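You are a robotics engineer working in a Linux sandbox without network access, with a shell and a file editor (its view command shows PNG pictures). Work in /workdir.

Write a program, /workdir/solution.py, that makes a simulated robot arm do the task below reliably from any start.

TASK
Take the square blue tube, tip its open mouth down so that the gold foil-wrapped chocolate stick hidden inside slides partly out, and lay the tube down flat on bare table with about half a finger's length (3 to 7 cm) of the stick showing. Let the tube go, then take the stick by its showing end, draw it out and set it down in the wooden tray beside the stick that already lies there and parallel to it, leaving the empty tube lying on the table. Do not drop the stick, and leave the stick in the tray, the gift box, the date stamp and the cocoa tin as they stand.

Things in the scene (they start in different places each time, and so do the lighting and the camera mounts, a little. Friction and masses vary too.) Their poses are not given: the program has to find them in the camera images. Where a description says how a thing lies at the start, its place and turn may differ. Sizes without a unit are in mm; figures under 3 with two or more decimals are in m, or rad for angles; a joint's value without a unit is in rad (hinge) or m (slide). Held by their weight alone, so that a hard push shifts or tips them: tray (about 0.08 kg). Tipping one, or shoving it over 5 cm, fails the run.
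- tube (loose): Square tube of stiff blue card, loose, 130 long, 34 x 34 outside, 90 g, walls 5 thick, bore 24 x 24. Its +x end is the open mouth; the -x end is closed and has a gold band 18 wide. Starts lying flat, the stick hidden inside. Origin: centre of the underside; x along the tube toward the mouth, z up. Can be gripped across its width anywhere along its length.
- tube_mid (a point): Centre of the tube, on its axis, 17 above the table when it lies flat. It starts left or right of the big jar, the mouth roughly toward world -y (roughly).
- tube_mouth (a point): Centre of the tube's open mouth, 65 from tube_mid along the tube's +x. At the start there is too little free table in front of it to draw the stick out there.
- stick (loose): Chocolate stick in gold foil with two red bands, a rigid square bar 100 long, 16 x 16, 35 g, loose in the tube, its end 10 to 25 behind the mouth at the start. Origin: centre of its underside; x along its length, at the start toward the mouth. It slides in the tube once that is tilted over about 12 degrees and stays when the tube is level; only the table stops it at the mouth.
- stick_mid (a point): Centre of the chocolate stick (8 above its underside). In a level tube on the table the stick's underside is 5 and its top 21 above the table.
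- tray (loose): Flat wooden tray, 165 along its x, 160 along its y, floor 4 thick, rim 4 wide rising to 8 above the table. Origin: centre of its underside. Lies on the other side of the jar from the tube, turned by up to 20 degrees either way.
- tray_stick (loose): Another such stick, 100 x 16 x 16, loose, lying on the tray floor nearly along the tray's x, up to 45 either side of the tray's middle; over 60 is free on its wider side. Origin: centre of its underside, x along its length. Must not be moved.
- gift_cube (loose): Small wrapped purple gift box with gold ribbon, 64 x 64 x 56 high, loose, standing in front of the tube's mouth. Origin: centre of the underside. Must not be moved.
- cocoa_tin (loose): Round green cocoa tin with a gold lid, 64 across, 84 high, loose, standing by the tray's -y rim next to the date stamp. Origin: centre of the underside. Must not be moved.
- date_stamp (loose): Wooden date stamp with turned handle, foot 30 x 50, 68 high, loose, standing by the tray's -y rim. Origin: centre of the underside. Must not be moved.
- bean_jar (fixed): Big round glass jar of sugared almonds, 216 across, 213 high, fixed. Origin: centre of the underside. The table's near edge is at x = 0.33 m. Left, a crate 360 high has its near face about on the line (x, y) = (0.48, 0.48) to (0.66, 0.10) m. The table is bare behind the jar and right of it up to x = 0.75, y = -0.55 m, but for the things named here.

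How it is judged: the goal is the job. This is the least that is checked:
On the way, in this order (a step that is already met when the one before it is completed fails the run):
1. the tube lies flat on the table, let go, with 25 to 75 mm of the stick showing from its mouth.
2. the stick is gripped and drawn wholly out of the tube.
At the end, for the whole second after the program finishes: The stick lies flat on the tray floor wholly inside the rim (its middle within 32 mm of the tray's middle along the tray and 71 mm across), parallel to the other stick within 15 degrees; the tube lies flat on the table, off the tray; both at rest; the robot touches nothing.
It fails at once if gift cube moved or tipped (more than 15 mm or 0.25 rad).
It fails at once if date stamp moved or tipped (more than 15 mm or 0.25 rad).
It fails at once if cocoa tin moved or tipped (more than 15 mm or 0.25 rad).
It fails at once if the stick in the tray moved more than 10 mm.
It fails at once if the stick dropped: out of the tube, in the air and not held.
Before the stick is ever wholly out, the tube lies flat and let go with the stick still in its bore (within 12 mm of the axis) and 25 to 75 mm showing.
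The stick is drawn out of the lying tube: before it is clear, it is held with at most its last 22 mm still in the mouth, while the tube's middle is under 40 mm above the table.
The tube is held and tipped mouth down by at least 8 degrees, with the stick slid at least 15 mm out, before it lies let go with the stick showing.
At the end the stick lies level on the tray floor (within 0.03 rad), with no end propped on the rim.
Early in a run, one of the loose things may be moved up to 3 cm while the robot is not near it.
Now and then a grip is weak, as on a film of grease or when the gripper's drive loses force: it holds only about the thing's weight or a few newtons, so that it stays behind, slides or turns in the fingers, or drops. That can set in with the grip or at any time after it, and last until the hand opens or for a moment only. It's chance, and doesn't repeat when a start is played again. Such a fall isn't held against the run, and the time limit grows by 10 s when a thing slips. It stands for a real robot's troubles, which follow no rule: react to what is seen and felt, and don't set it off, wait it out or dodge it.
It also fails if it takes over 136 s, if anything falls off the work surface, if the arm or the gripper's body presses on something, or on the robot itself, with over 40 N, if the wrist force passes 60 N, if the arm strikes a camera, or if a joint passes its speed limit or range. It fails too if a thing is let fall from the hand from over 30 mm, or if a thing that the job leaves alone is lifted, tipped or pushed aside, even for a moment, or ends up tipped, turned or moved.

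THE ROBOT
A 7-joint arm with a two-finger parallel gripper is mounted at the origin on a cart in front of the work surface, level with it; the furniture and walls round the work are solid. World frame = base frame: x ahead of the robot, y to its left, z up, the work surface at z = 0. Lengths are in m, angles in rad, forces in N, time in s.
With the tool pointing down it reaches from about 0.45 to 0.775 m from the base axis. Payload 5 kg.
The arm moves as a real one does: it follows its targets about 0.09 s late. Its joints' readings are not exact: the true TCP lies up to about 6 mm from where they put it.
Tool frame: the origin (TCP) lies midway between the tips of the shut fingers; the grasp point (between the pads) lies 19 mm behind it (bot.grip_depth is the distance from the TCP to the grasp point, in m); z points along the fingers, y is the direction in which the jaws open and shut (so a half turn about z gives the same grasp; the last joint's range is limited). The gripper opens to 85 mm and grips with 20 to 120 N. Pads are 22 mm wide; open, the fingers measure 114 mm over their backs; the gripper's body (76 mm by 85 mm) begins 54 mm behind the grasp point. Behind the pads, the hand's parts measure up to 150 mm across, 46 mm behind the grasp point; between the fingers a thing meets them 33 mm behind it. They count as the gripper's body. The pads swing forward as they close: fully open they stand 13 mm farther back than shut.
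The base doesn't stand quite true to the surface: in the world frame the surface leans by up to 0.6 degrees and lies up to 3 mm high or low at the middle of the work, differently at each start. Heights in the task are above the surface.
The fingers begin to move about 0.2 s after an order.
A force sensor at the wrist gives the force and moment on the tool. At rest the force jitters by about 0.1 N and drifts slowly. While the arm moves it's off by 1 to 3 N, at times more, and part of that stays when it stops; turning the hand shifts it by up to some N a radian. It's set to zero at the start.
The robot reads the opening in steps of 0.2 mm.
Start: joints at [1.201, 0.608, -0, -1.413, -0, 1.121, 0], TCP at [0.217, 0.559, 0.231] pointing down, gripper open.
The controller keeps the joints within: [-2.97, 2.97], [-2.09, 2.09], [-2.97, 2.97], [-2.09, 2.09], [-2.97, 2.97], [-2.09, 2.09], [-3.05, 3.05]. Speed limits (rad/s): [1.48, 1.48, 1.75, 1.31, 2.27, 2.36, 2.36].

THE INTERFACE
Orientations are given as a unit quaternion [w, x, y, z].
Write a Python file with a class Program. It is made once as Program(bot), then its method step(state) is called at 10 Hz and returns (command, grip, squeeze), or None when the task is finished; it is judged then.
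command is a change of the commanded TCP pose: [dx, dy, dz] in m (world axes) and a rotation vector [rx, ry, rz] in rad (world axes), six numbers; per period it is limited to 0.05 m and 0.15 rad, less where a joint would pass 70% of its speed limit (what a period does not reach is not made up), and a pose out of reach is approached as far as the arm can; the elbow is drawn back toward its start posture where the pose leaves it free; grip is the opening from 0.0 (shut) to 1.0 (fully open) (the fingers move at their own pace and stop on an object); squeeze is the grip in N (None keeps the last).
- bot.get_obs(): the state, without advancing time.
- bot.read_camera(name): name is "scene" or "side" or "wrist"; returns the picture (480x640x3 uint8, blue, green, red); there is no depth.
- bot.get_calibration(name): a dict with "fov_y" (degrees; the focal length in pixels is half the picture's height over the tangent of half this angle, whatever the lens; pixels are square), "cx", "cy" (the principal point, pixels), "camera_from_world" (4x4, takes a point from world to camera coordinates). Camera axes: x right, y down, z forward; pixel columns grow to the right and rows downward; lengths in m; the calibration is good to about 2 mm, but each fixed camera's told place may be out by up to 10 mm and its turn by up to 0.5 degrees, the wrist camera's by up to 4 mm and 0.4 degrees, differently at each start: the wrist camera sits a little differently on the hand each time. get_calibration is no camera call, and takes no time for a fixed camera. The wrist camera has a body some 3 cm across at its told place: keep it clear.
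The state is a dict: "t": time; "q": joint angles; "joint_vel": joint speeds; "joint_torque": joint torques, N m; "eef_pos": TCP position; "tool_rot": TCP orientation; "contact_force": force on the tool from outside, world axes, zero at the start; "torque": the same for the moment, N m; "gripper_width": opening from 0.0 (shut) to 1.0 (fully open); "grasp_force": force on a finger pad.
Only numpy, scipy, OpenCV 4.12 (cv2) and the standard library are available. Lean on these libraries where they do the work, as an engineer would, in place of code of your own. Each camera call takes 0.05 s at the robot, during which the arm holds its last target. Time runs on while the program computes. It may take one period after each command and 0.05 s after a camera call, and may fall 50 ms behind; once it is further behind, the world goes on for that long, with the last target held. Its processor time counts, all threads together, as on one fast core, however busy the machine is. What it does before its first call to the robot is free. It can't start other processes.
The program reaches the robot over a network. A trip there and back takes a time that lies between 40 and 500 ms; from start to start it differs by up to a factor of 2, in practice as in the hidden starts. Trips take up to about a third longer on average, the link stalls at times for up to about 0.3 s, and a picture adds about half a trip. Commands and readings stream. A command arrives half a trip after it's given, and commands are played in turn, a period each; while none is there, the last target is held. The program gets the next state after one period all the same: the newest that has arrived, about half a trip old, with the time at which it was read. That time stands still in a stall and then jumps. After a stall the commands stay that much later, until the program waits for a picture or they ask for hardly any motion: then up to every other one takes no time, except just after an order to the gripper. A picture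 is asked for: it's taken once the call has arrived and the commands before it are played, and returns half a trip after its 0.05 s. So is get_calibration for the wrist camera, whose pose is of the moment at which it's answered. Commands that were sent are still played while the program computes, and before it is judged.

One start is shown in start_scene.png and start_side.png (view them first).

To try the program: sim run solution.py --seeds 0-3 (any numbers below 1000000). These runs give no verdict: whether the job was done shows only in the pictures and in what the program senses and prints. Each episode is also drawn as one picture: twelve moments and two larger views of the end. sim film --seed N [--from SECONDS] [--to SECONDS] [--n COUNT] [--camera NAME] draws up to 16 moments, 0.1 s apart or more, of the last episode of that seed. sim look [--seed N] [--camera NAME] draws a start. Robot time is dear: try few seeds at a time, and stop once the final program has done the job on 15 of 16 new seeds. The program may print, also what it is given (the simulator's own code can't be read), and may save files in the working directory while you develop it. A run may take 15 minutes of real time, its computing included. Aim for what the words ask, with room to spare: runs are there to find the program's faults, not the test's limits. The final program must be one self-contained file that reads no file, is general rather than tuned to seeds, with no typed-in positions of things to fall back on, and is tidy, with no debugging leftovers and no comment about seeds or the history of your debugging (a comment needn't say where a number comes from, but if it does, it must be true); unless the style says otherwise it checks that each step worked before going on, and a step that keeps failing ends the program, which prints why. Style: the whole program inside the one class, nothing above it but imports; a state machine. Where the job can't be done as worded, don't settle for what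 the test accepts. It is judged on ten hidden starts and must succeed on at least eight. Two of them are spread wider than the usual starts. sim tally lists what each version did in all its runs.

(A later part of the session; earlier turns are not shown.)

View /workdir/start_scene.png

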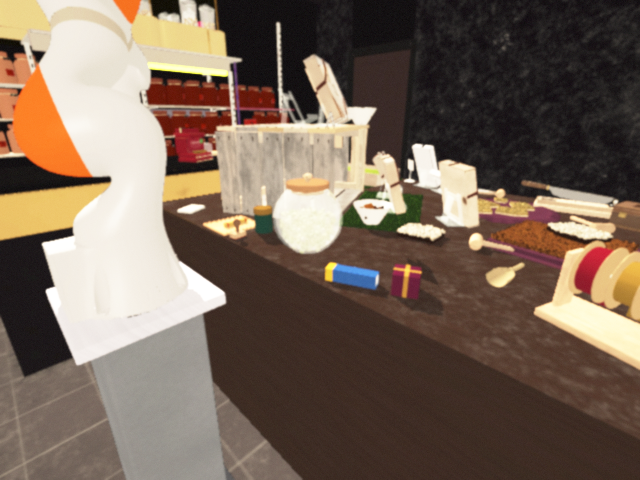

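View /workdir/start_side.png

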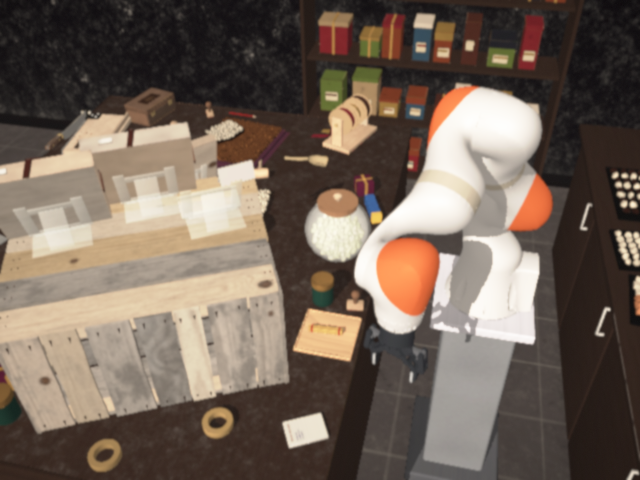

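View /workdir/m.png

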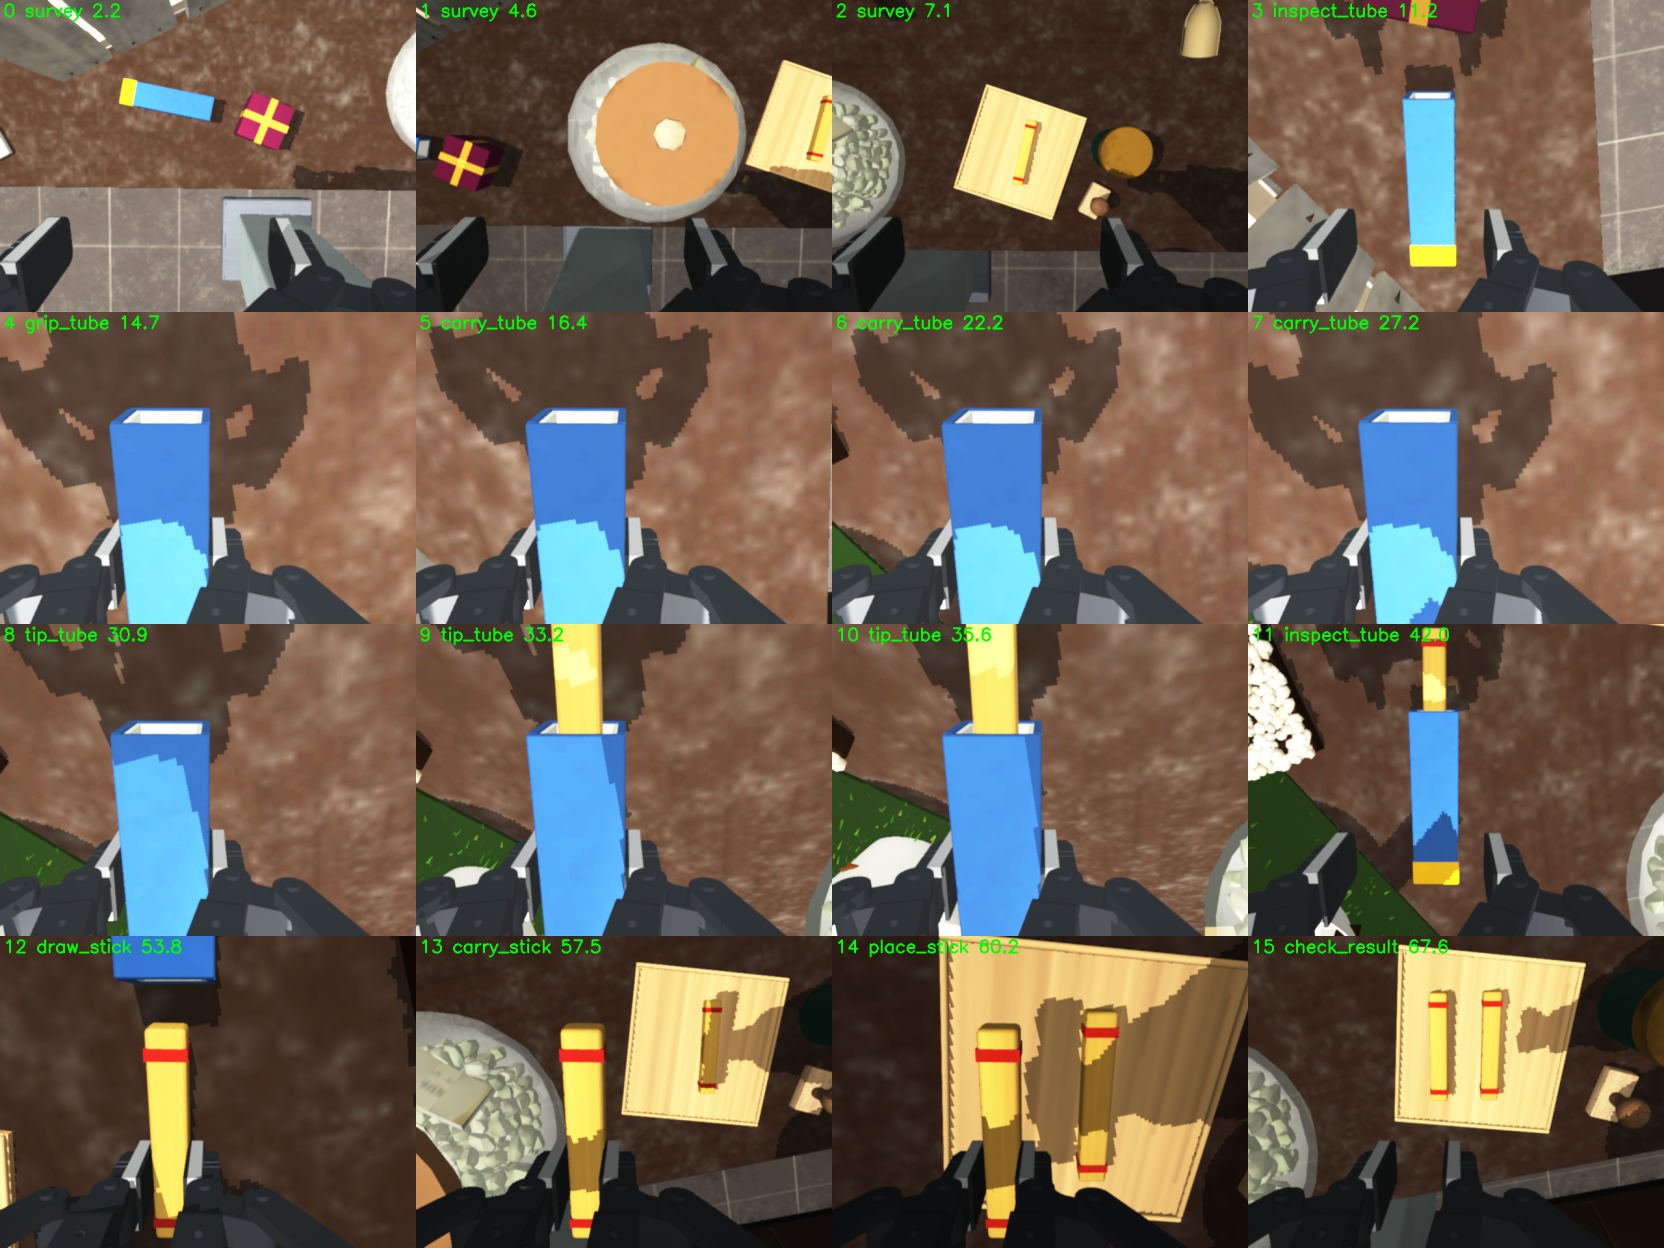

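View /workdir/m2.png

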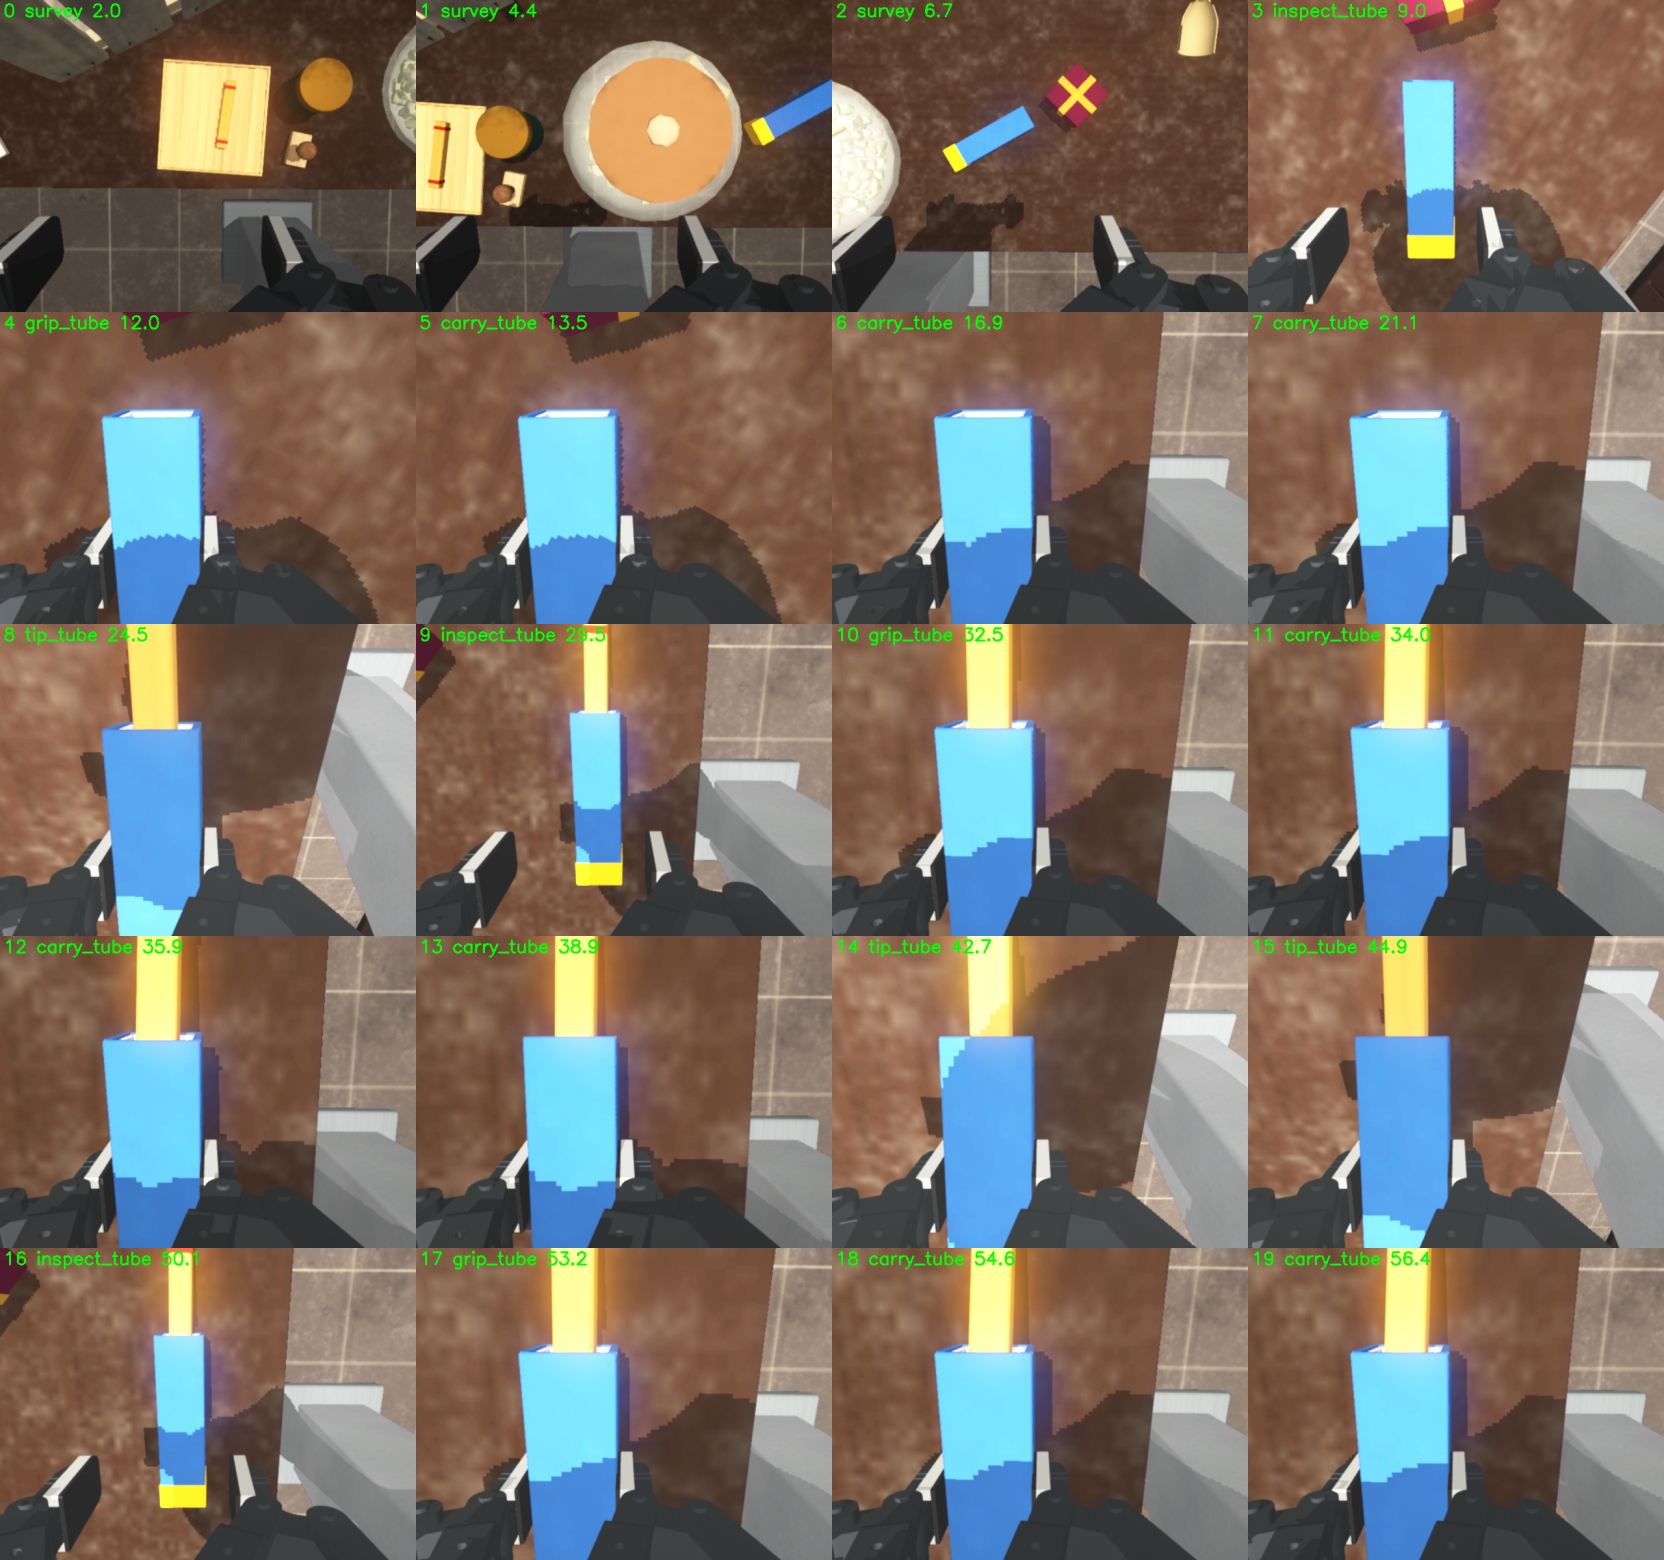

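```bash
cd /workdir; cat > ed.py <<'E'
import re
class Ed:
    def __init__(s): s.t=open('solution.py').read()
    def sub(s,a,b):
        assert s.t.count(a)==1,(s.t.count(a),a); s.t=s.t.replace(a,b)
    def fn(s,name,new):
        m=re.search(r'(    @staticmethod\n)?    def %s\(.*?\n\n(?=    (def |@|# ---))'%name,s.t,re.S); assert m,name
        s.t=s.t[:m.start()]+(new.strip('\n')+'\n\n' if new else '')+s.t[m.end():]
    def save(s): open('solution.py','w').write(s.t)
E
cat > e1.py <<'E'
from ed import Ed
e=Ed()
a=e.t.index('    def survey(self)'); b=e.t.index('    # ---------------------------------------------------------------- planning')
e.t=e.t[:a]+'''    def survey(self):
        """Look over the table from left to right and note where everything is."""
        sightings = []
        for spot in self.SURVEY_SPOTS:
            yield from self.move(self.overlook(spot))
            view = self.look()
            self.see_tray(view)
            self.see_jar(view)
            self.see_gift(view)
            tube = self.see_tube(view)
            if tube is not None:
                sightings.append((self.distance(tube, view.camera), tube))
        missing = [name for name in ("jar", "tray") if name not in self.obstacles]
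        if missing or not sightings:
            self.say(f"not seen: {', '.join(missing) or 'tube'}")
            return self.survey
        self.tube = min(sightings, key=lambda sighting: sighting[0])[1]
        return self.inspect_tube

    def inspect_tube(self):
        """Measure the lying tube from close by, and choose the next step by what shows."""
        self.obstacles.pop("tube", None)
        self.gap = self.TUBE_GAP
        yield from self.travel(self.tube_grasp() @ self.pose(0.025, z=-0.14))
        view = self.look()
        tube = self.see_tube(view)
        if tube is None:
            return self.search
        moved, self.tube = self.distance(tube, self.tube), tube
        if moved > 0.02:
            return self.inspect_tube
        self.showing = self.see_showing(view)
        self.say(f"the tube lies with {1000 * self.showing:.0f} mm of the stick showing")
        if self.showing > 2 * self.STICK_END:
            if not self.laid:
                raise self.Stop("the stick came wholly out before the tube was laid down")
            self.mark_drawn()
            return self.search
        if self.tipped and self.showing >= self.SHOW_RANGE[0] and self.room_to_draw(tube[None])[0] > 0:
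            self.laid |= self.showing <= self.SHOW_RANGE[1]
            if self.laid:
                return self.grip_stick_end
        return self.grip_tube

    def grip_tube(self):
        """Grip the tube and lift it a little."""
        grasp = self.tube_grasp()
        self.in_hand = np.linalg.inv(grasp) @ self.tube
        self.site = self.choose_site()
        yield from self.move(grasp @ self.pose(z=-0.07), grasp, speed=0.14)
        yield from self.close("tube")
        self.centre_camera(self.look())
        yield from self.move(self.pose(z=0.02) @ self.target, speed=0.1)
        if self.slipped(self.look()):
            yield from self.set_down(self.tube, 0.003)
            return self.release_tube
        return self.carry_tube

    def carry_tube(self):
        """Bring the tube, level, to the chosen site and rest it on the table there."""
        yield from self.travel(self.holding_at(self.pose(z=0.035) @ self.site), speed=0.28, ramp=7)
        slipped = self.slipped(self.look())
        yield from self.set_down(self.site, 0.003 + 0.008 * self.distance(self.site, self.tube))
        if slipped or self.slipped(self.look()):
            return self.release_tube
        return self.slide_back if self.showing > self.SHOW_RANGE[1] else self.tip_tube

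    def slide_back(self):
        """Too much shows: raise the mouth so that the stick slides back in."""
        flat = self.target @ self.in_hand
        swing = [self.holding_at(flat @ self.tipped_pose(-tilt)) for tilt in np.linspace(0, self.TILTS[2], 12)]
        yield from self.move(*swing, spin=0.4)
        still_out = self.see_stick_out(self.look(), 0.010)
        yield from self.move(*swing[::-1], spin=0.4)
        if still_out:
            return self.release_tube
        self.showing = 0.0
        return self.tip_tube

    def tip_tube(self):
        """Tip the mouth down until the stick slides to the table, back off along it, and level.

        The mouth stays low while the stick first slides, so that it gains too little speed to skid far.
        """
        flat = self.target @ self.in_hand

        def swing(first, last, showing):
            return [self.holding_at(flat @ self.tipped_pose(tilt, max(showing, self.showing)))
                    for tilt in np.linspace(first, last, 12)]

        tilt, showing = self.SAFE_TILT, self.FIRST_SHOW
        yield from self.move(*swing(0.0, tilt, showing), spin=0.3)
        for steeper in self.TILTS:
            yield from self.move(*swing(tilt, steeper, showing), spin=0.12)
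            tilt, view = steeper, self.look()
            if self.slipped(view):
                break
            if showing < self.SHOW and self.see_stick_out(view, 0.012):
                tilt, showing, self.tipped = tilt + 0.04, self.SHOW, True
                yield from self.move(swing(tilt, tilt, showing)[0], speed=0.02)
                view = self.look()
            if showing == self.SHOW and self.see_stick_out(view, 0.031):
                break
        yield from self.move(*swing(tilt, 0.0, showing), spin=0.25)
        return self.release_tube

    def release_tube(self):
        self.tube = self.target @ self.in_hand
        yield from self.open(self.TUBE_GAP)
        yield from self.move(self.target @ self.pose(z=-0.03), settle=False)
        return self.inspect_tube

    def grip_stick_end(self):
        """Take the showing end with the camera over the tube, so that it sees the drawn stick."""
        # With over half of it out, the stick rests with its end on the table.
        slope = self.WALL / self.showing if self.showing > self.STICK_END else 0.0
        self.stick = (self.tube @ self.pose(self.MOUTH + self.showing - self.STICK_END, yaw=np.pi)
                      @ self.pose(z=self.WALL - slope * (self.showing - 0.03)))
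        out = max(0.020, self.showing - 0.04)
        grasp = self.tube @ self.pose(self.MOUTH + out, z=0.007 if slope else 0.008, yaw=np.pi) @ self.DOWN
        self.gap = self.STICK_GAP
        yield from self.travel(self.pose(z=0.06) @ grasp)
        yield from self.move(grasp, speed=0.08)
        self.in_hand = np.linalg.inv(grasp) @ self.stick
        yield from self.close("stick")
        return self.draw_stick

    def draw_stick(self):
        """Pull the stick straight out until it is seen to be clear of the mouth."""
        yield from self.move(self.pose(z=0.0015) @ self.target, settle=False)
        for _ in range(3):
            yield from self.move(self.target @ self.pose(self.clear_of_mouth() - 0.02), speed=0.07)
            slipped = self.slipped(self.look())
            if self.clear_of_mouth() > 0.009:
                self.mark_drawn()
            if slipped or self.drawn:
                break
        self.stick = self.pose(z=-0.0015) @ self.target @ self.in_hand
        if self.drawn:
            self.stick[2, 3] = self.tube[2, 3]
        return self.lift_stick if self.drawn and not slipped else self.put_stick_back

    def lift_stick(self):
        yield from self.move(self.pose(z=0.025) @ self.target, speed=0.1)
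        return self.put_stick_back if self.slipped(self.look()) else self.carry_stick

    def put_stick_back(self):
        """The grip is poor: set the stick down where it is, to be taken afresh."""
        if self.drawn:
            yield from self.set_down(self.stick, 0.003)
        yield from self.open(self.STICK_GAP)
        yield from self.move(self.pose(z=0.04) @ self.target, settle=False)
        return self.inspect_stick if self.drawn else self.inspect_tube

    def carry_stick(self):
        """Bring the stick to the tray, and measure the tray again in case it was moved."""
        for aside in (0.08, 0.12, 0.04):
            above = self.tray_stick @ self.pose(-0.02, aside, 0.235) @ self.DOWN
            yield from self.travel(self.off_crate(above))
            view = self.look()
            self.slipped(view)
            if self.see_tray(view):
                return self.place_stick
        self.say("the tray was not made out again; going by the survey")
        return self.place_stick

    def place_stick(self):
        self.stick = self.choose_slot()
        hang = 2 * self.STICK_END * abs(np.sin(self.droop))
        yield from self.travel(self.holding_at(self.pose(z=0.03 + hang) @ self.stick), speed=0.25)
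        self.slipped(self.look())
        yield from self.set_down(self.stick, 0.004)
        yield from self.open(self.RELEASE_GAP)
        yield from self.move(self.pose(z=0.04) @ self.target, speed=0.1, settle=False)
        return self.inspect_stick

    def inspect_stick(self):
        """Look at the loose stick: the job is done if it lies well in the tray."""
        views = self.stick @ self.pose(-0.025, z=0.235, yaw=np.array([0, np.pi])) @ self.DOWN
        yield from self.travel(self.off_crate(max(views, key=lambda tool: tool[:3, 0] @ self.target[:3, 0])))
        stick = self.see_loose_stick(self.look())
        if stick is None:
            return self.search
        self.stick = stick
        skew = np.degrees(np.arccos(min(abs(stick[:3, 0] @ self.tray_stick[:3, 0]), 1.0)))
        spacing = abs((np.linalg.inv(self.tray_stick) @ stick)[1, 3])
        if self.rim_margin(stick) > 0.001 and skew < 8 and spacing > 0.015:
            self.say(f"done: the sticks lie {1000 * spacing:.0f} mm apart, {skew:.1f} degrees from "
                     f"parallel, the new one {1000 * self.rim_margin(stick):.0f} mm inside the rim")
            return None
        return self.grip_loose_stick

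    def grip_loose_stick(self):
        """Pick the stick off the table or the tray, as near its middle as there is room."""
        x, yaw, lean = (grid.ravel() for grid in np.meshgrid(
            np.linspace(-0.035, 0, 8), (0.0, np.pi), (0.0, -0.25, 0.25)))
        sticks = self.stick @ self.pose(yaw=yaw)
        tools = sticks @ self.pose(x, z=0.004 + 0.01 * np.abs(lean), pitch=lean) @ self.DOWN
        for self.gap in (self.STICK_GAP, self.RELEASE_GAP):
            room = self.hand_room(tools, self.gap, set(self.obstacles) - {"tray"})
            turn = np.abs(self.wrap(self.heading(tools) - self.heading(self.target)))
            best = np.argmax(np.minimum(room, 0.006) + 0.1 * x - 0.0005 * turn - 0.01 * np.abs(lean))
            if room[best] > 0.002:
                break
        if room[best] < -0.005:
            raise self.Stop("the hand cannot get at the stick where it lies")
        self.stick = sticks[best]
        yield from self.travel(self.pose(z=0.05) @ tools[best])
        yield from self.move(self.pose(z=0.004) @ tools[best], speed=0.08)
        if (yield from self.creep(0.004, self.TOUCH_FORCE)):
            yield from self.move(self.pose(z=0.003) @ self.target)
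        self.in_hand = np.linalg.inv(self.target) @ self.stick
        yield from self.close("stick")
        return self.lift_stick

    def give_way(self):
        """Yield to an unexpected contact; a held thing is let go only if it rests on something."""
        force = self.obs["contact_force"] / np.linalg.norm(self.obs["contact_force"])
        yield from self.move(self.pose(*0.003 * force) @ self.tool(), watch=False)
        if self.held and force[2] < 0.7:
            return self.carry_tube if self.held == "tube" else self.put_stick_back
        return self.back_off

    def back_off(self):
        """Open and rise; a thing lost close to the table is looked for where it was."""
        low = self.target[2, 3] < 0.06
        if low and self.held == "tube":
            tube = self.target @ self.in_hand
            self.tube = self.pose(*tube[:2, 3], self.tube[2, 3], self.heading(tube))
        yield from self.open(max(self.gap, self.width() + 0.012))
        yield from self.move(self.pose(z=0.05 * low) @ self.target)
        if not low:
            return self.search
        return self.inspect_stick if self.drawn else self.inspect_tube

    def search(self):
        """Look for the tube, or for the stick once it is drawn: here first, then all over."""
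        here = self.target[:2, 3] - (0.08, 0.0)
        spots = sorted(self.SURVEY_SPOTS + self.SEARCH_SPOTS, key=lambda spot: np.linalg.norm(spot - here))
        for spot in [here, *spots]:
            if not self.reachable(self.overlook(spot)[None])[0]:
                continue
            yield from self.travel(self.overlook(spot))
            view = self.look()
            tube = None if self.drawn else self.see_tube(view)
            stick = self.see_loose_stick(view)
            if tube is not None:
                self.tube = tube
            if stick is not None and self.laid:
                self.stick = stick
                self.mark_drawn()
                return self.inspect_stick
            if stick is not None:
                raise self.Stop("the stick fell out before the tube was laid down")
            if tube is not None:
                return self.inspect_tube
        raise self.Stop(f"the {'stick' if self.drawn else 'tube'} is nowhere to be seen")

'''+e.t[b:]
e.sub('''    SHOW, SHOW_RANGE = 0.044, (0.034, 0.066)
    TILTS = np.radians([23, 31, 39])
''','''    SURVEY_SPOTS = [(0.38, 0.26), (0.45, -0.05), (0.48, -0.36)]  # where the hand looks from
    SEARCH_SPOTS = [(0.58, -0.08), (0.56, -0.34)]
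    FIRST_SHOW, SHOW, SHOW_RANGE = 0.024, 0.045, (0.032, 0.069)
    SAFE_TILT, TILTS = np.radians(8), np.radians([22, 30, 37, 43])
''')
e.sub('''    TOUCH_FORCE, BLOCK_FORCE = 2.0, 25.0
    MAX_VISITS = 6''','''    TOUCH_FORCE, SEAT_FORCE, BLOCK_FORCE = 2.0, 8.0, 30.0
    CREEP_LEAD = 0.0007  # the arm is stiff and its readings late: this bounds the force of a touch
    MAX_VISITS = 8''')
e.sub('''        self.in_hand = None  # its pose in the tool frame
        self.showing = 0.0
        self.tipped = self.drawn = False''','''        self.in_hand = None  # its pose in the tool frame, leaving out the droop
        self.droop = 0.0  # how far its +x end has turned down between the pads
        self.showing = 0.0
        self.tipped = self.laid = self.drawn = False''')
e.sub("    def clearance(self,",'''    def mark_drawn(self):
        self.drawn = True
        self.note("tube", self.tube, self.TUBE_WIDTH, (self.MOUTH, self.TUBE_WIDTH / 2))

    def clear_of_mouth(self):
        """How far the held stick's inner end is outside the tube."""
        end = np.linalg.inv(self.tube) @ self.target @ self.in_hand @ self.pose(self.STICK_END)
        return end[0, 3] - self.MOUTH

    def overlook(self, spot):
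        """The tool pose for a wide view of the table."""
        return self.off_crate(self.pose(*spot, 0.36, pitch=-0.2) @ self.DOWN)

    def clearance(self,''')
e.sub("self.pose(0.010, z=0.020,","self.pose(0.010 + 0.3 * self.showing, z=0.020,")
e.fn('tipped_pose','''
    def tipped_pose(self, tilt, showing=SHOW):
        """The tube, relative to lying flat, tilted so that a stick showing this much meets the table.

        A negative tilt raises the mouth instead. The tube's low edge stays just off the table.
        """
        if tilt < 0:
            return self.pose(-self.MOUTH, z=-0.015 * tilt, pitch=tilt) @ self.pose(self.MOUTH)
        lift = max(showing * np.sin(tilt) - self.WALL * np.cos(tilt), 0.008 * tilt)
        back = showing * (1 - np.cos(tilt)) - self.WALL * np.sin(tilt) - (showing - self.FIRST_SHOW)
        return self.pose(self.MOUTH + back, z=lift, pitch=tilt) @ self.pose(-self.MOUTH)
''')
e.sub('''        flat = self.target @ self.in_hand

        def swing''','''        flat = self.target @ self.in_hand @ self.pose(max(self.showing - self.FIRST_SHOW, 0))

        def swing''')
e.sub("np.arange(0.42, 0.73, 0.015), np.arange(-0.46","np.arange(0.45, 0.73, 0.015), np.arange(-0.46")
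e.sub("self.BARE_X[0] + 0.07","self.BARE_X[0] + 0.10")
e.sub('''np.array([(-self.MOUTH, 0, 0), (0.19, 0, 0)])''','np.array([(-0.09, 0, 0), (0.17, 0, 0)])')
e.sub("room = self.room_to_draw(sites)\n","room = self.room_to_draw(sites @ self.tipped_pose(0.0))\n")
e.sub('''        for tilt in (0.0, self.TILTS[1]):
            hand = self.holding_at(sites @ self.tipped_pose(tilt, self.SHOW))''','''        for tilt in [0.0, self.TILTS[-1]] + [-self.TILTS[2]] * int(self.showing > self.SHOW_RANGE[1]):
            hand = self.holding_at(sites @ self.tipped_pose(tilt))''')
e.sub("tools = slots @ self.pose(-self.in_hand[0, 3], z=0.002) @ self.DOWN","tools = self.holding_at(slots)")
e.sub('''ramp=4):
        """Move smoothly through the poses, watching grip and force, and wait for the arm to arrive."""''','''ramp=4, settle=True, watch=True):
        """Move smoothly through the poses, watching grip and force, and wait for the arm to arrive."""''')
e.sub('''                yield self.command(tool)
                self.watch()
''','''                yield self.command(tool)
                if watch:
                    self.watch()
            if not settle:
                return
''')
e.sub('''                yield np.zeros(6)
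                self.watch()
            if np''','''                yield np.zeros(6)
                if watch:
                    self.watch()
            if np''')
e.sub("for _ in range(15):","for _ in range(20):")
e.fn('touch_down','''
    def creep(self, depth, force):
        """Go down slowly, by depth at most, until the force rises this much; returns whether it did."""
        bottom = self.target[2, 3] - depth
        readings = [(self.obs["contact_force"][2], self.obs["eef_pos"][2])]
        for _ in range(200):
            push, height = self.obs["contact_force"][2], self.obs["eef_pos"][2]
            free = np.median([reading[0] for reading in readings[-25:]])
            if push - free > force:
                yield self.command(self.pose(z=height - self.target[2, 3]) @ self.target)
                return True
            if push - free < self.TOUCH_FORCE:
                readings.append((push, height))
            if height < bottom + 0.0003:
                break
            lower = max(self.target[2, 3] - 0.0003, height - self.CREEP_LEAD, bottom)
            yield self.command(self.pose(z=min(lower - self.target[2, 3], 0)) @ self.target)
            self.watch()
        return False

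    def set_down(self, place, doubt):
        """Rest the held thing flat at this pose, whose height is known to within the doubt.

        A thing that has turned in the fingers lands on its low end and is rolled flat about it.
        """
        goal = self.holding_at(place)
        way = [self.pose(z=doubt) @ goal]
        turned = abs(self.droop) > 0.06
        if turned:
            end = place @ self.pose(np.sign(self.droop) * (self.MOUTH if self.held == "tube" else self.STICK_END))
            pinch = goal @ self.pose(z=-self.PINCH)
            way = []
            for part in np.linspace(1, 0, 10):
                swung = end @ self.pose(pitch=part * self.droop) @ np.linalg.inv(end) @ pinch
                way.append(self.pose(*(swung - pinch)[:3, 3] + (0, 0, doubt * (1 - part))) @ goal)
        yield from self.move(*way, speed=0.04 if turned else 0.07)
        if not (yield from self.creep(doubt + 0.014, self.SEAT_FORCE if turned else self.TOUCH_FORCE)):
            raise self.Stop(f"no surface was felt under the {self.held}")
        self.droop = 0.0
'''.replace('''readings = [(self.obs["contact_force"][2], self.obs["eef_pos"][2])]''','''readings = [self.obs["contact_force"][2]]''').replace("[reading[0] for reading in readings[-25:]]","readings[-25:]").replace("append((push, height))","append(push)"))
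e.sub("    STROKE = 0.085\n","    STROKE = 0.085\n    PINCH = 0.009  # from the TCP back to the middle of the pads' contact with a held thing\n")
e.fn('correct_height','')
e.sub("self.gap, self.held = 0.0, thing","self.gap, self.held, self.droop = 0.0, thing, 0.0")
e.sub("self.gap, self.held = gap, None","self.gap, self.held = min(gap, self.STROKE), None")
e.sub("self.width() > gap - 0.002","self.width() > self.gap - 0.002")
e.sub("def outline(self, view, pose, box, no_rear):","def outline(self, view, pose, box, hollow):")
e.sub('''in the picture."""
        box = np.array(box)''','''in the picture.

        The end faces of a hollow box do not count: they are not of its colour.
        """
        box = np.array(box)''')
e.sub("        facing[0, 0] &= not no_rear\n","        lip = self.WALL * (hollow and facing[1, 0])\n        facing[:, 0] &= not hollow\n")
e.sub("                points.append(edge)\n","                edge[:, 2] -= lip * (axis == 1 and i == j == 1)\n                points.append(edge)\n")
e.t=e.t.replace("no_rear","hollow")
e.fn('see_showing','''
    def see_showing(self, view):
        """The length of stick outside the lying tube's mouth, from its outermost band in view."""
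        top = self.WALL + self.STICK_WIDTH
        bands = self.apply(np.linalg.inv(self.tube), self.see_bands(view, self.tube[2, 3] + top))
        ahead = [(x, y) for x, y, _ in bands if abs(y) < 0.02 and 0 < x - self.MOUTH < 0.11]
        if not ahead:
            return 0.0
        x, y = max(ahead)
        is_inner = self.share(view, view.wood, self.tube, x + np.linspace(0.018, 0.03, 5), [y], top) > 0.7
        return x - self.MOUTH + self.STICK_END + (self.BAND if is_inner else -self.BAND)
''')
e.fn('see_stick_out','''
    def see_stick_out(self, view, length):
        """Whether the stick reaches about this far out of the held tube's mouth."""
        return max(self.share(view, view.wood | view.red, self.target @ self.in_hand,
                              self.MOUTH + length - np.linspace(0, 0.004, 5), (y - 0.002, y + 0.002), 0.021)
                   for y in (-0.003, 0.003)) > 0.5
''')
e.fn('see_held','''
    def see_loose_stick(self, view):
        """The pose of a stick other than the tray's own, lying on the table or the tray, or None."""
        self.see_tray(view)
        for stick in self.see_sticks(view, self.tray[2, 3] + self.TRAY_FLOOR):
            if self.distance(stick, self.tray_stick) > 0.012:
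                if np.abs((np.linalg.inv(self.tray) @ stick)[:2, 3]).max() > self.TRAY_BOX[1][0]:
                    stick[2, 3] = min(self.tray, self.tube, key=lambda near: self.distance(near, stick))[2, 3]
                return stick
        return None

    def centre_camera(self, view):
        """The tube just gripped lies midway between the pads: correct the camera's mount by it."""
        seen, agreement = self.fit_box(view, view.blue, self.target @ self.in_hand, self.TUBE_BLUE,
                                       ("x", "y", "z"), hollow=True)
        if agreement > 0.6:
            x, y, z = (np.linalg.inv(self.target) @ seen)[:3, 3]
            self.mount[1, 3] -= y
            self.in_hand[:3, 3] = x, 0.0, z
        lean = np.arcsin(self.in_hand[2, 0])
        self.in_hand[:3, :3] = (self.DOWN @ self.pose(pitch=lean))[:3, :3]

    def drooped(self, in_hand, droop):
        """A pose in the tool frame, turned between the pads."""
        return self.pose(z=-self.PINCH, pitch=-droop) @ self.pose(z=self.PINCH) @ in_hand

    def see_held_tube(self, view):
        """The held tube's pose in the hand and its droop, or None."""
        fits = []
        for droop in (self.droop, -0.25, 0.25, -0.5, -0.75):
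            fits.append(self.fit_box(view, view.blue, self.target @ self.drooped(self.in_hand, droop),
                                     self.TUBE_BLUE, ("x", "y", "z", "pitch"), hollow=True))
            if fits[-1][1] > 0.8:
                break
        seen, agreement = max(fits, key=lambda fit: fit[1])
        if agreement < 0.5:
            return None
        seen = np.linalg.inv(self.target) @ seen
        droop = -self.difference(seen, self.in_hand)[4]
        return self.drooped(seen, -droop), droop

    def see_held_stick(self, view):
        """The held stick's pose in the hand and its droop, or None.

        The far band's width in the picture gives its distance from the camera.
        """
        for blob in self.blobs(view.red & (view.hidden == 0), 40):
            left, top, width, height = cv2.boundingRect(blob)
            rows = view.red[top:top + height, left:left + width].sum(1)
            depth = self.focal * self.BAND_WIDTH / np.percentile(rows, 70 if height < width / 2 else 95)
            ray = np.r_[(blob.mean(0) - self.centre) / self.focal, 1.0]
            band = self.apply(self.mount, depth * ray[None])[0]
            if abs(band[1]) < 0.009 and band[0] > -0.005 and depth < 0.24:
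                x, _, up = (band + (0, 0, self.PINCH)) @ self.in_hand[:3, :3]
                pinch = (np.linalg.inv(self.in_hand) @ self.pose(z=-self.PINCH))[:3, 3]
                rise = self.STICK_WIDTH - pinch[2]
                reach = np.sqrt(max(x**2 + up**2 - rise**2, 0))
                in_hand = self.in_hand @ self.pose(reach + pinch[0] - self.BAND)
                droop = np.arctan2(rise, reach) - np.arctan2(up, x)
                grown = np.array(self.STICK_BOX) + [[-0.003], [0.003]]
                self.hide(view, self.apply(self.target @ self.drooped(in_hand, droop), self.corners(grown)))
                return in_hand, droop
        return None

    def slipped(self, view):
        """Measure how the held thing sits in the hand; returns whether the grip has given."""
        is_tube = self.held == "tube"
        seen = self.see_held_tube(view) if is_tube else self.see_held_stick(view)
        if seen is None:
            self.say(f"the {self.held} is not where the hand should hold it")
            return True
        in_hand, droop = seen
        slide = np.linalg.norm((in_hand - self.in_hand)[::2, 3])
        most_slide, most_droop = (0.004, 0.08) if is_tube else (0.012, 0.16)
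        gave = slide > most_slide or abs(droop) > most_droop or self.obs["grasp_force"] < 0.4 * self.SQUEEZE
        if gave or not is_tube:
            self.in_hand, self.droop = in_hand, droop
        if gave:
            self.say(f"the grip on the {self.held} gave: slid {1000 * slide:.0f} mm, "
                     f"turned {np.degrees(droop):.0f} degrees, {self.obs['grasp_force']:.0f} N")
        return gave
''')
e.sub("STICK_WIDTH, STICK_END, BAND = 0.016, 0.050, 0.039","STICK_WIDTH, STICK_END = 0.016, 0.050\n    BAND, BAND_WIDTH = 0.039, 0.017  # a red band: from the stick's middle, and across as it is seen")
e.sub('''        if agreement < 0.5 or abs(tray[2, 3]) > 0.025 or len(sticks) != 1:
            return False
        self.tray, self.tray_stick = tray, sticks[0]
''','''        if self.tray is not None:
            expected = tray @ np.linalg.inv(self.tray) @ self.tray_stick
            sticks.sort(key=lambda stick: self.distance(stick, expected))
        if agreement < 0.5 or abs(tray[2, 3]) > 0.025 or not sticks:
            return False
        self.tray = tray
        self.tray_stick = sticks[0] @ self.pose(yaw=np.pi * (sticks[0][0, 0] < 0))
''')
e.sub("        if score < 0.6:\n            return False","        if score < (0.55 if self.held else 0.8):\n            return False")
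e.sub("if score.max() > 0.6:","if score.max() > 0.75:")
e.fn('see_jar','''
    def see_jar(self, view):
        """Note the jar by the pale ring that its belly shows round the lid, seen from above."""
        cell = 0.004
        span = np.arange(-0.3, 0.3, cell)
        below = self.pose(*view.camera[:2, 3], 0.1)
        plan, grid = self.plan_view(view, view.pale, below, span, span)
        out = np.hypot(*np.mgrid[-32:33, -32:33]) * cell - self.JAR_RADIUS
        ring, around = np.abs(out + 0.005) < 0.006, np.abs(out - 0.012) < 0.006
        score = cv2.filter2D(plan, -1, ring / ring.sum() - around / around.sum())
        score[np.linalg.norm(grid, axis=-1) > 0.17] = 0
        if score.max() > 0.45:
            jar = self.pose(*below[:2, 3] + grid.reshape(-1, 3)[score.argmax(), :2])
            self.note("jar", jar, self.JAR_HEIGHT, radius=self.JAR_RADIUS)
''')
e.sub("pale=(sat < 50) & (val > 110)","pale=(sat < 50) & (val > 85)")
e.sub('''            if 0.03 < radius < 0.07 and middle[0] < self.BARE_X[1]:''','''            cut_off = blob.min() == 0 or blob[:, 0].max() == view.image.shape[1] - 1
            if 0.03 < radius < 0.07 and middle[0] < self.BARE_X[1] and not (cut_off and "gift" in self.obstacles):''')
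e.fn('level','''
    @staticmethod
    def distance(a, b):
        """The distance between two poses, in plan."""
        return np.linalg.norm(a[:2, 3] - b[:2, 3])
''')
e.fn('wait','')
e.save()
E
python3 e1.py
cat >> devtail.py <<'E'
    def _h(s,r):
        print('       held',None if r is None else ((r[0]-s.in_hand)[:3,3]*1e3).round(1).tolist()+[round(float(r[1]),3)],round(s.obs['grasp_force'],1)); return r
    def see_held_tube(s,v): return s._h(super().see_held_tube(v))
    def see_held_stick(s,v): return s._h(super().see_held_stick(v))
    def choose_slot(s):
        r=super().choose_slot(); print('       slot',(np.linalg.inv(s.tray_stick)@r)[:2,3],'other',(np.linalg.inv(s.tray)@s.tray_stick)[:2,3],'rim',s.rim_margin(r).round(4),'tray',s.tray[:3,3],{n:round(1e3*s.hand_room(s.holding_at(r)[None],.023,(n,))[0]) for n in('tin','stamp','tray_stick','crate')}); return r
    def creep(s,d,f):
        z,t=s.target[2,3],s.obs['t']; r=yield from super().creep(d,f); print(f"       creep {1e3*(z-s.target[2,3]):.1f} of {1e3*(d-.014):.1f} in {s.obs['t']-t:.1f}s"); return r
E
cat > off2.py <<'E'
import numpy as np,sys
from show import load
from solution import Program
np.set_printoptions(precision=4,suppress=True,linewidth=150)
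def mk(r):
    p=Program.__new__(Program); p.droop=0; p.__dict__.update(r[4])
    p.bot=type('B',(),{'read_camera':lambda s,n:r[3]})(); return p,p.look()
if __name__=='__main__':
  for i in sys.argv[1:]:
    for k,r in enumerate([r for r in load(i) if r[0]=='v'][:17]):
        p,v=mk(r)
        if p.held:
            o=p.see_held_tube(v) if p.held=='tube' else p.see_held_stick(v)
            print(k,r[1],o and ((o[0]-p.in_hand)[:3,3],round(o[1],3)),p.see_stick_out(v,.012),p.see_stick_out(v,.031))
        else:
            p.obstacles.pop('jar',0);p.see_jar(v);t=p.see_tube(v)
            print(k,r[1],t is not None and t[:3,3],p.see_tray(v),'jar' in p.obstacles and -p.obstacles['jar'][0][:2,3])
E
python3 off2.py 456314 460060
```

```text
0 survey [0.4696 0.3016 0.0015] False False
1 survey False False [ 0.4793 -0.0967]
2 survey False True False
3 inspect_tube [0.4722 0.3068 0.0041] False False
4 grip_tube (array([-0.0007,  0.0001, -0.0001]), np.float64(0.019)) False False
5 carry_tube (array([-0.001 , -0.0001,  0.0008]), np.float64(-0.01)) False False
6 carry_tube (array([-0.0011, -0.    ,  0.0007]), np.float64(-0.009)) False False
7 carry_tube (array([-0.001 , -0.0001,  0.0007]), np.float64(0.009)) False False
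8 tip_tube (array([-0.0008, -0.0001,  0.0004]), np.float64(-0.006)) False False
9 tip_tube (array([-0.0008, -0.0001,  0.0006]), np.float64(-0.008)) True True
10 tip_tube (array([-0.0008, -0.0001,  0.0006]), np.float64(-0.006)) True True
11 inspect_tube [ 0.7042 -0.1793  0.0022] False False
12 draw_stick (array([-0.0001, -0.    ,  0.    ]), np.float64(-0.184)) False False
13 carry_stick (array([ 0.0042,  0.    , -0.0003]), np.float64(-0.175)) False False
14 place_stick (array([ 0.003 ,  0.    , -0.0003]), np.float64(-0.099)) True False
15 check_result False True False
0 survey False True False
1 survey [ 0.5124 -0.3084 -0.008 ] False [ 0.4833 -0.0927]
2 survey [ 0.5147 -0.3031  0.0017] False False
3 inspect_tube [ 0.5191 -0.3065  0.0053] False False
4 grip_tube (array([ 0.0008, -0.0032, -0.0064]), np.float64(0.139)) False False
5 carry_tube (array([ 0.0006, -0.    , -0.0041]), np.float64(0.104)) False False
6 carry_tube (array([ 0.0007,  0.0001, -0.0042]), np.float64(0.102)) False False
7 carry_tube (array([ 0.    ,  0.0001, -0.0057]), np.float64(0.113)) False False
8 tip_tube (array([-0.0001,  0.    ,  0.0009]), np.float64(-0.017)) True True
9 inspect_tube [ 0.42   -0.3183  0.003 ] False False
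10 grip_tube (array([ 0.0006,  0.0003, -0.0017]), np.float64(0.014)) True True
11 carry_tube (array([ 0.0001, -0.    ,  0.0022]), np.float64(-0.052)) True True
12 carry_tube (array([ 0.0011, -0.0001,  0.0041]), np.float64(-0.096)) True True
13 carry_tube (array([-0.0008, -0.0003,  0.003 ]), np.float64(0.036)) True True
14 tip_tube (array([0.0004, 0.0001, 0.0007]), np.float64(-0.026)) True True
15 tip_tube (array([0.0004, 0.0001, 0.001 ]), np.float64(-0.028)) True True
16 inspect_tube [ 0.4201 -0.3187  0.0031] False False
```

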